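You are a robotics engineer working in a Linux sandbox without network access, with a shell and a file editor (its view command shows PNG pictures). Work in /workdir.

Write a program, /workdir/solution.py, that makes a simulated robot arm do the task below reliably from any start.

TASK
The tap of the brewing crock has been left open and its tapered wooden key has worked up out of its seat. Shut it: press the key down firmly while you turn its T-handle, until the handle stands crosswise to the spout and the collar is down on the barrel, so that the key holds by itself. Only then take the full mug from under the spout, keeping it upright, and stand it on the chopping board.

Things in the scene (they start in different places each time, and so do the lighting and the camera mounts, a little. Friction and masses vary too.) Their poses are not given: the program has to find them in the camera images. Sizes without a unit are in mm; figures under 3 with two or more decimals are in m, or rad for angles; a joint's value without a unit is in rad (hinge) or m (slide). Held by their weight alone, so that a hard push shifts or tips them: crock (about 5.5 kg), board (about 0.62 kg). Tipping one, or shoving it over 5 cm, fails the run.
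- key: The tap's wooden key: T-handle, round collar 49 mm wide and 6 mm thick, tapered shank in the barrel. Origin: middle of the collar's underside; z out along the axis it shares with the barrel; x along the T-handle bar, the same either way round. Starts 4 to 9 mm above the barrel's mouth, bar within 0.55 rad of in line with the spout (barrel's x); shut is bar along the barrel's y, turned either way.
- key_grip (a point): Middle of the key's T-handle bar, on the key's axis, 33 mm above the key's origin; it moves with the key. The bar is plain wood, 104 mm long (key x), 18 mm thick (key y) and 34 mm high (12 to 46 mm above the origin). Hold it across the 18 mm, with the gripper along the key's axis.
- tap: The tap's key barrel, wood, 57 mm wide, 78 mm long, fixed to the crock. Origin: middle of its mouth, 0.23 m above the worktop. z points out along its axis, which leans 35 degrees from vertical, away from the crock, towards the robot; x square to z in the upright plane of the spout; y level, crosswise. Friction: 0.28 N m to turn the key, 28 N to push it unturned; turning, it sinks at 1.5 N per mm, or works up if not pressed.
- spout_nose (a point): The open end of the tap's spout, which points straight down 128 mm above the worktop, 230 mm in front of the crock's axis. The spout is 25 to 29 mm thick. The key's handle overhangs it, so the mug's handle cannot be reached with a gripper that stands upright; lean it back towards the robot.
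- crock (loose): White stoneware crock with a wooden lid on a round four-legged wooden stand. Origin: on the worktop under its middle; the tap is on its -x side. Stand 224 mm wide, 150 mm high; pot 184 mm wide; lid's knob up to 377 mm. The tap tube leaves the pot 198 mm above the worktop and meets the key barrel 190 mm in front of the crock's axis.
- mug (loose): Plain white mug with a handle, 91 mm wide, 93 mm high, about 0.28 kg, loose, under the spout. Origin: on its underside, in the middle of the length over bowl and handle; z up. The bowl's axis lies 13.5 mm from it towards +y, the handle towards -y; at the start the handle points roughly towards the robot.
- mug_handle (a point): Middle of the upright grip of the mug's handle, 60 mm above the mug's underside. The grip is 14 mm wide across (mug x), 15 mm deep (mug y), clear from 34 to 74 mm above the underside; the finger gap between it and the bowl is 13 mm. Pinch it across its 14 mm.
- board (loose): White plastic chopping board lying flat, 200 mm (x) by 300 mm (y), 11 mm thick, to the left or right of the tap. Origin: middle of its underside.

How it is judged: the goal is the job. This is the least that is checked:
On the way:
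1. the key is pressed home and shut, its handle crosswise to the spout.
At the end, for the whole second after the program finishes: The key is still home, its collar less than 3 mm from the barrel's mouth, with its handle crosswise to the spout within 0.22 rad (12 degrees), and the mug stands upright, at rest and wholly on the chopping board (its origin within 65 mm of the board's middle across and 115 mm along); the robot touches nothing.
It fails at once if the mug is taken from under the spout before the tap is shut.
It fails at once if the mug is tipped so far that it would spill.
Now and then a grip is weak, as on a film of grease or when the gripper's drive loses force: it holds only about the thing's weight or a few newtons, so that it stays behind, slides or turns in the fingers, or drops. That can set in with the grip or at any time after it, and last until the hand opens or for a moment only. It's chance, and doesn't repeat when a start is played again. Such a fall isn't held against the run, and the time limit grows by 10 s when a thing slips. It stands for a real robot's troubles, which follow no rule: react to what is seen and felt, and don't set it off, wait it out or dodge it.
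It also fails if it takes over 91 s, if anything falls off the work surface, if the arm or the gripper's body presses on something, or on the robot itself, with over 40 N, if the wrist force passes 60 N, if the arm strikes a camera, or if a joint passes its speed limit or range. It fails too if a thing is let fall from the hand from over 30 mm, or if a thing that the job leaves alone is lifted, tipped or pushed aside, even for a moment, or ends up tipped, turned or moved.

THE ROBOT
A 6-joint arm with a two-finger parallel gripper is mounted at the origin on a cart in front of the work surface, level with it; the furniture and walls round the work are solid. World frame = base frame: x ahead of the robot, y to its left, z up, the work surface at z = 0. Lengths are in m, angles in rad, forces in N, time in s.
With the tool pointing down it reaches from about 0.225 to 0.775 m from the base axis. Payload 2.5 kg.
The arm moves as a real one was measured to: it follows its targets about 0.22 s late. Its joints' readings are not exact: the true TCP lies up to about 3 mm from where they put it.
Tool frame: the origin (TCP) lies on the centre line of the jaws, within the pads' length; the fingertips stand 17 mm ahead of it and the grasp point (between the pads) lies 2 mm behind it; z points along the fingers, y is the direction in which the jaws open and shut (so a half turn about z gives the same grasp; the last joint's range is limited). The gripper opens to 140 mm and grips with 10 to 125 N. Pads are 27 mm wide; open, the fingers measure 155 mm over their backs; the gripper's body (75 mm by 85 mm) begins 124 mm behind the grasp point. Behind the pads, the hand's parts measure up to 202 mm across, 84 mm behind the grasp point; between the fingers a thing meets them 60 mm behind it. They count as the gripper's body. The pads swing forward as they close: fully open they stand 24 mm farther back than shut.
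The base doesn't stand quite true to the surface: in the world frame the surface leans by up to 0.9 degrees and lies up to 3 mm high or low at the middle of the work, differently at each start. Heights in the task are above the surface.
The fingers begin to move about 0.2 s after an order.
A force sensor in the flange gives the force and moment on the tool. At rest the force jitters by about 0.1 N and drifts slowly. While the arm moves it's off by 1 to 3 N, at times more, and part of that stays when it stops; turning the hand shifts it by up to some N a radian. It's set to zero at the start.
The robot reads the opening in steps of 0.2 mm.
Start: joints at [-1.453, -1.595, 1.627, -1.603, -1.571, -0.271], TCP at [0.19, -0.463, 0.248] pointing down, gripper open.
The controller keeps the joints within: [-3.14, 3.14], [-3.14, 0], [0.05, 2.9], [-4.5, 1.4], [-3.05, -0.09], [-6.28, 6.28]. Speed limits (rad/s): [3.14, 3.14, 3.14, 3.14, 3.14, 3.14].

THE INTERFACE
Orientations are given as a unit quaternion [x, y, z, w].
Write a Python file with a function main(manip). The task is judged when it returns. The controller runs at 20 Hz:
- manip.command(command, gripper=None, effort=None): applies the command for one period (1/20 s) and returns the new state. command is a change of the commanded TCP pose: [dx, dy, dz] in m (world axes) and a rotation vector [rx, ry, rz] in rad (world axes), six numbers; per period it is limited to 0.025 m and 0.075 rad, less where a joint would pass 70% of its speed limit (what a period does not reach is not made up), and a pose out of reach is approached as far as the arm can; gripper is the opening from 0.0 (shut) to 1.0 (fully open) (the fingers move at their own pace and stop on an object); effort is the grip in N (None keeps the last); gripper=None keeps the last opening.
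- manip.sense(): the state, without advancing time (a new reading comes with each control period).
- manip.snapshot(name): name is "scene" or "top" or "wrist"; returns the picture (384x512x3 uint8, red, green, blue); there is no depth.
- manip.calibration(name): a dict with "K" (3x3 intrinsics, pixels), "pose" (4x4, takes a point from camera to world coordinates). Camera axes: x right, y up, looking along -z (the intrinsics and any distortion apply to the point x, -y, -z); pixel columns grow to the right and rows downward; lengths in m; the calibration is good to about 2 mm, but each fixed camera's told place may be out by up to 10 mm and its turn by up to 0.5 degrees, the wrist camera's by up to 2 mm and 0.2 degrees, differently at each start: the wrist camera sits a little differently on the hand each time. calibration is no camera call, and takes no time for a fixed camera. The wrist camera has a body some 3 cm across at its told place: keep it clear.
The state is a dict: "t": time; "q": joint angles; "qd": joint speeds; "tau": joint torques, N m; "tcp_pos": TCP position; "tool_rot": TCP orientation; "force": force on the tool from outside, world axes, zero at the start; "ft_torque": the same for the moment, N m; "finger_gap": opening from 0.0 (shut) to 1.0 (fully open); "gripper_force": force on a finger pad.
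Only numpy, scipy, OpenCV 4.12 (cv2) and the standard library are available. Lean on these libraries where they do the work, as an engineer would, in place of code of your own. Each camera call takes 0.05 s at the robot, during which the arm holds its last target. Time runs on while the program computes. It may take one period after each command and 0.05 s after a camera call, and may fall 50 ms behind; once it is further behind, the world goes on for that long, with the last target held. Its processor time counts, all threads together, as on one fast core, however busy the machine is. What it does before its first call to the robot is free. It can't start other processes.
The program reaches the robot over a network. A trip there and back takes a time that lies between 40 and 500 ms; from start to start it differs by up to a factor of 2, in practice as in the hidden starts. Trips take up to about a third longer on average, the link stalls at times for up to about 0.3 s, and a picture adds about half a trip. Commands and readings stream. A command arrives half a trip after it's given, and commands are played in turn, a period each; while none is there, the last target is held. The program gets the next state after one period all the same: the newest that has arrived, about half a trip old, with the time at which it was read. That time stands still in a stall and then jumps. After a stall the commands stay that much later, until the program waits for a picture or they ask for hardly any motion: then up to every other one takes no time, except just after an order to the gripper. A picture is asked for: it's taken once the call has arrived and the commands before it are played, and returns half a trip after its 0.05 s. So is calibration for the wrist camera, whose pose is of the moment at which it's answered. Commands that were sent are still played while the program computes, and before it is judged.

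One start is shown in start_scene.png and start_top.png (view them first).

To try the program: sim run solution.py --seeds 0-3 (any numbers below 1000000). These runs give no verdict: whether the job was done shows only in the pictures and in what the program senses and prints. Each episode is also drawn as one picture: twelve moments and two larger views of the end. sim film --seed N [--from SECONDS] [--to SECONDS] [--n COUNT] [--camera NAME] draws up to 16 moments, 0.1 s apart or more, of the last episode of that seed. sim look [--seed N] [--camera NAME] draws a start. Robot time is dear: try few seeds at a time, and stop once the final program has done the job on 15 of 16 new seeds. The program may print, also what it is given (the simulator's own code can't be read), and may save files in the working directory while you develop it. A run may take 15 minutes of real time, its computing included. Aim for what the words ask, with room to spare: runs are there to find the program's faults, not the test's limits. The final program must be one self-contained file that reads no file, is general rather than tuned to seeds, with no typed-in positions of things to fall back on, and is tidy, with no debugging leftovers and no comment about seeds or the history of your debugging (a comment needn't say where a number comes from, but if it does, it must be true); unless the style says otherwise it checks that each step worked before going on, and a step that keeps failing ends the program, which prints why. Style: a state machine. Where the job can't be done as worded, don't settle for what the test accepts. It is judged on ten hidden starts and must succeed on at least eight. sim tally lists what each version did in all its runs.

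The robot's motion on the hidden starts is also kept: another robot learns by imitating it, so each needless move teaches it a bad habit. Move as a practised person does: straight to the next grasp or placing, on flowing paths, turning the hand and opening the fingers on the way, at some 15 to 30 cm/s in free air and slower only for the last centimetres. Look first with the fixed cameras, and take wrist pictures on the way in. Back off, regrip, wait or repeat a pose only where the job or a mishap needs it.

View /workdir/start_scene.png

View /workdir/start_top.png

```bash
cd /workdir; ls -la; sim --help; sim run --help; sim look --help; sim film --help; nproc; python3 -c "import cv2, scipy; print(cv2.__version__)"; python3 -c "import matplotlib"
```

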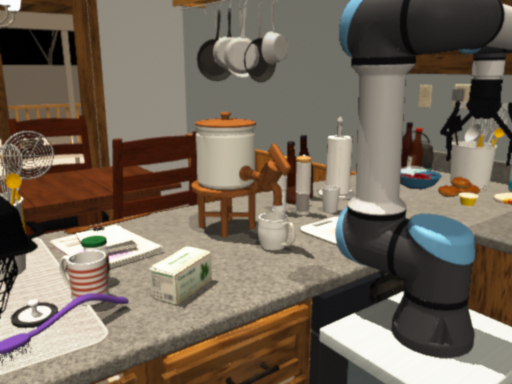

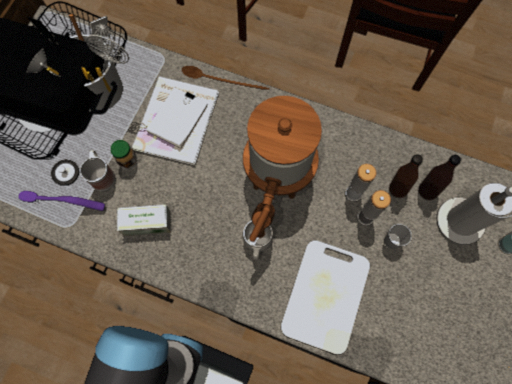

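```text
total 596
drwxr-xr-x  3 agent agent   4096 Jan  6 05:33 .
drwxr-xr-x 23 root  root    4096 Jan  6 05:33 ..
drwxr-xr-x  2 agent agent   4096 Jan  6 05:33 pics
-rw-r--r--  1 agent agent 261083 Jan  1  1970 start_scene.png
-rw-r--r--  1 agent agent 335094 Jan  1  1970 start_top.png
usage: sim [-h] {run,look,film,tally} ...

positional arguments:
  {run,look,film,tally}

options:
  -h, --help            show this help message and exit
usage: sim run [-h] [--seeds SEEDS] [--film] program

positional arguments:
  program

options:
  -h, --help     show this help message and exit
  --seeds SEEDS
  --film
usage: sim look [-h] [--seed SEED] [--camera CAMERA]

options:
  -h, --help       show this help message and exit
  --seed SEED
  --camera CAMERA
usage: sim film [-h] [--seed SEED] [--from START] [--to STOP] [--n N]
                [--camera CAMERA]

options:
  -h, --help       show this help message and exit
  --seed SEED
  --from START
  --to STOP
  --n N
  --camera CAMERA
4
4.12.0
Traceback (most recent call last):
  File "<string>", line 1, in <module>
    import matplotlib
ModuleNotFoundError: No module named 'matplotlib'
```

```bash
cd /workdir; for s in 0 1 2 3; do for c in scene top wrist; do sim look --seed $s --camera $c; done; done; ls pics; sim tally
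```

```text
picture: /workdir/pics/look_1.png
picture: /workdir/pics/look_2.png
picture: /workdir/pics/look_3.png
picture: /workdir/pics/look_4.png
picture: /workdir/pics/look_5.png
picture: /workdir/pics/look_6.png
picture: /workdir/pics/look_7.png
picture: /workdir/pics/look_8.png
picture: /workdir/pics/look_9.png
picture: /workdir/pics/look_10.png
picture: /workdir/pics/look_11.png
picture: /workdir/pics/look_12.png
look_1.png
look_10.png
look_11.png
look_12.png
look_2.png
look_3.png
look_4.png
look_5.png
look_6.png
look_7.png
look_8.png
look_9.png
no runs yet
```

```bash
cd /workdir; cat > mont.py <<'E'
import sys,cv2,numpy as np
def mont(ims,n):
    h=max(i.shape[0] for i in ims);w=max(i.shape[1] for i in ims)
    ims=[cv2.copyMakeBorder(i,0,h-i.shape[0],0,w-i.shape[1],0) for i in ims]
    while len(ims)%n: ims.append(np.zeros_like(ims[0]))
    return np.vstack([np.hstack(ims[i:i+n]) for i in range(0,len(ims),n)])
if __name__=="__main__":
    cv2.imwrite(sys.argv[1],mont([cv2.imread(f) for f in sys.argv[3:]],int(sys.argv[2])))
E
python3 mont.py m.png 3 $(for i in $(seq 1 12); do echo pics/look_$i.png; done); python3 -c "
import cv2;print(cv2.imread('pics/look_1.png').shape)"
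```

View /workdir/m.png

```text
(384, 512, 3)
```

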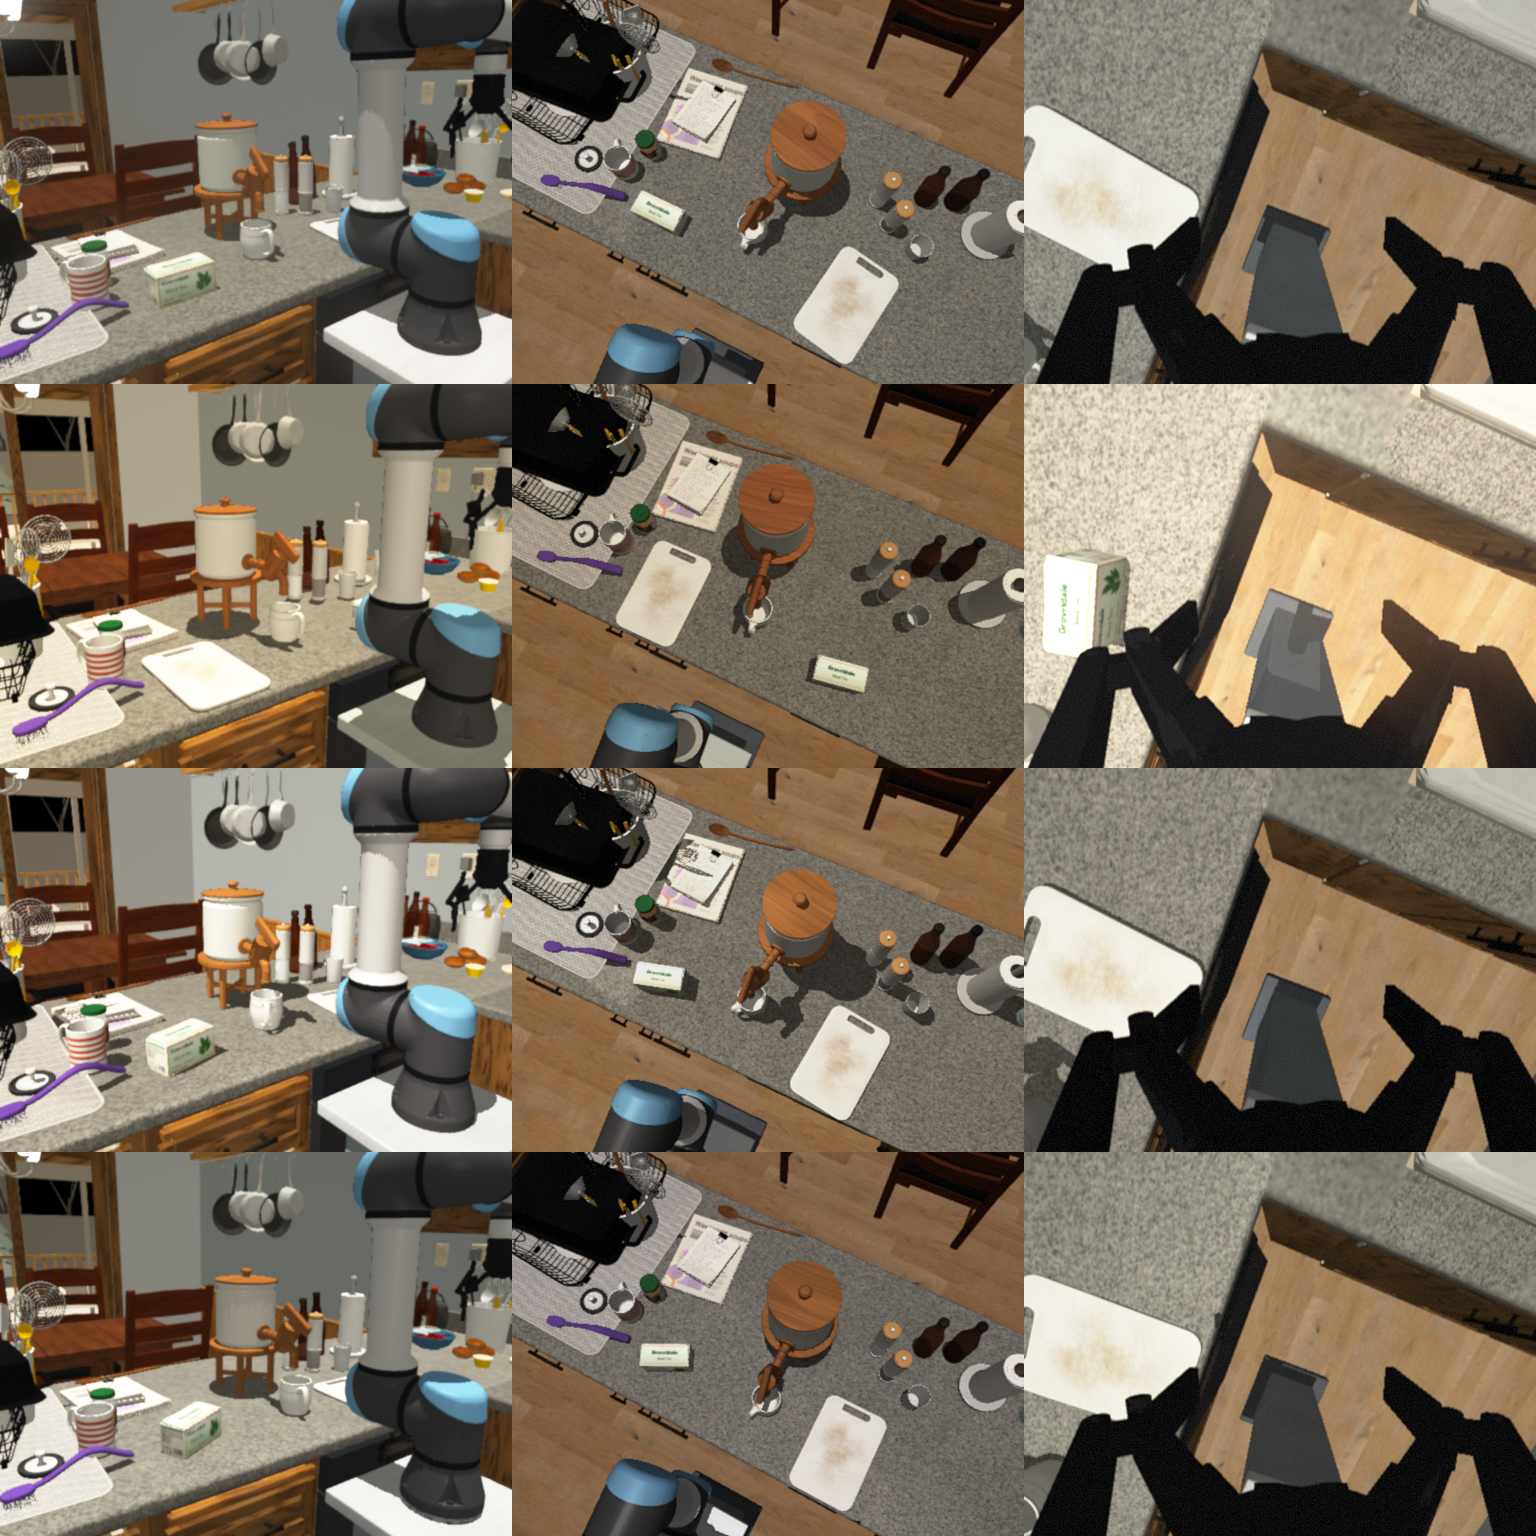

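```bash
cd /workdir; mkdir -p data; cat > probe.py <<'E'
import numpy as np, pickle, time, os
def main(manip):
    d={}
    s=manip.sense(); print(s)
    for n in ("top","scene","wrist"):
        d[n]=(manip.snapshot(n),manip.calibration(n)); print(n,manip.sense()['t'],d[n][1])
    d['s']=s
    k=len(os.listdir('data'))
    pickle.dump(d,open('data/p%d_%d.pkl'%(k,int(d['top'][0].sum())),'wb'))
E
sim run probe.py --seeds 0-1; ls data
```

```text
seed 0: ran (2.19 s)
  peaks (forces smoothed over 0.04 s; joint_speed as a share of its limit): {'wrist_N': 0.02, 'joint_speed': 0.0}
  printed:
    {'t': 0.0, 'q': array([-1.453308, -1.5945  ,  1.6272  , -1.6035  , -1.5708  , -0.271308]), 'qd': array([ 0.00045812, -0.00012675, -0.00012482, -0.00062665,  0.00029475,
           -0.00031995]), 'tau': array([-1.38579323e-01, -2.21899826e+01, -2.37266401e+01, -2.66123463e+00,
           -3.47970504e-03,  3.18048046e-03]), 'tcp_pos': array([ 0.18954122, -0.46269054,  0.24819886]), 'tool_rot': array([ 8.30383903e-01, -5.57191685e-01, -1.99564751e-07,  2.58967021e-06]), 'force': array([0., 0., 0.]), 'ft_torque': array([-4.01364811e-05, -5.64733112e-04,  3.41612933e-04]), 'gripper_force': 0.0, 'finger_gap': 0.9997499999999999}
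    top 0.1667 {'K': array([[472.75776548,   0.        , 257.02522816],
           [  0.        , 472.75776548, 196.19941835],
           [  0.        ,   0.        ,   1.        ]]), 'pose': array([[ 0.43117079,  0.86616487, -0.25268592,  0.29378248],
           [-0.90223973,  0.41159634, -0.12865429, -0.15450525],
           [-0.00743122,  0.28345525,  0.95895667,  1.43343643],
           [ 0.        ,  0.        ,  0.        ,  1.        ]])}
    scene 0.4 {'K': array([[462.65978691,   0.        , 256.58954618],
           [  0.        , 462.65978691, 190.67091227],
           [  0.        ,   0.        ,   1.        ]]), 'pose': array([[-0.59700906,  0.1884816 , -0.77977873, -0.44206948],
           [-0.80148871, -0.18203701,  0.56963004,  0.73061644],
           [-0.03458381,  0.96505814,  0.25974361,  0.50634835],
           [ 0.        ,  0.        ,  0.        ,  1.        ]])}
    wrist 0.8333 {'K': array([[277.27564995,   0.        , 260.48145687],
           [  0.        , 277.27564995, 193.96726238],
           [  0.        ,   0.        ,   1.        ]]), 'pose': array([[-0.92560759,  0.36852113,  0.08627144,  0.22221919],
           [-0.37848224, -0.90203973, -0.20754645, -0.53050452],
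           [ 0.00133502, -0.22475878,  0.97441352,  0.45521934],
           [ 0.        ,  0.        ,  0.        ,  1.        ]])}
seed 1: ran (1.96 s)
  peaks (forces smoothed over 0.04 s; joint_speed as a share of its limit): {'wrist_N': 0.04, 'joint_speed': 0.0}
  printed:
    {'t': 0.0, 'q': array([-1.453296, -1.5945  ,  1.6272  , -1.6035  , -1.5708  , -0.271296]), 'qd': array([-0.00032593,  0.00013023, -0.0005541 , -0.00030918,  0.0007214 ,
            0.00040239]), 'tau': array([ 2.85838822e-01, -2.25296550e+01, -2.37010405e+01, -2.64483652e+00,
            3.04811703e-02,  7.41594141e-03]), 'tcp_pos': array([ 0.18954678, -0.46268827,  0.24819886]), 'tool_rot': array([ 8.30383903e-01, -5.57191685e-01, -1.99533675e-07,  2.58967260e-06]), 'force': array([0., 0., 0.]), 'ft_torque': array([0.00654558, 0.00436347, 0.00246645]), 'gripper_force': 0.0, 'finger_gap': 0.9997499999999999}
    top 0.1333 {'K': array([[472.75776548,   0.        , 257.02522816],
           [  0.        , 472.75776548, 196.19941835],
           [  0.        ,   0.        ,   1.        ]]), 'pose': array([[ 0.42370921,  0.87939874, -0.21709069,  0.30595243],
           [-0.90565482,  0.40702979, -0.11881118, -0.15054206],
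           [-0.01612002,  0.24695062,  0.96889398,  1.42817937],
           [ 0.        ,  0.        ,  0.        ,  1.        ]])}
    scene 0.3417 {'K': array([[462.65978691,   0.        , 256.58954618],
           [  0.        , 462.65978691, 190.67091227],
           [  0.        ,   0.        ,   1.        ]]), 'pose': array([[-5.73271942e-01,  2.16827779e-01, -7.90155045e-01,
            -4.18063360e-01],
           [-8.19364640e-01, -1.50608321e-01,  5.53135354e-01,
             7.54781757e-01],
           [ 9.31185061e-04,  9.64522083e-01,  2.64000540e-01,
             5.08210704e-01],
           [ 0.00000000e+00,  0.00000000e+00,  0.00000000e+00,
             1.00000000e+00]])}
    wrist 0.6167 {'K': array([[277.27564995,   0.        , 260.48145687],
           [  0.        , 277.27564995, 193.96726238],
           [  0.        ,   0.        ,   1.        ]]), 'pose': array([[-0.92560756,  0.36852122,  0.08627143,  0.2222189 ],
           [-0.37848232, -0.90203964, -0.20754669, -0.53050462],
           [ 0.00133489, -0.224759  ,  0.97441347,  0.4552182 ],
           [ 0.        ,  0.        ,  0.        ,  1.        ]])}
2 run
p0_56910813.pkl
p1_59723679.pkl
```

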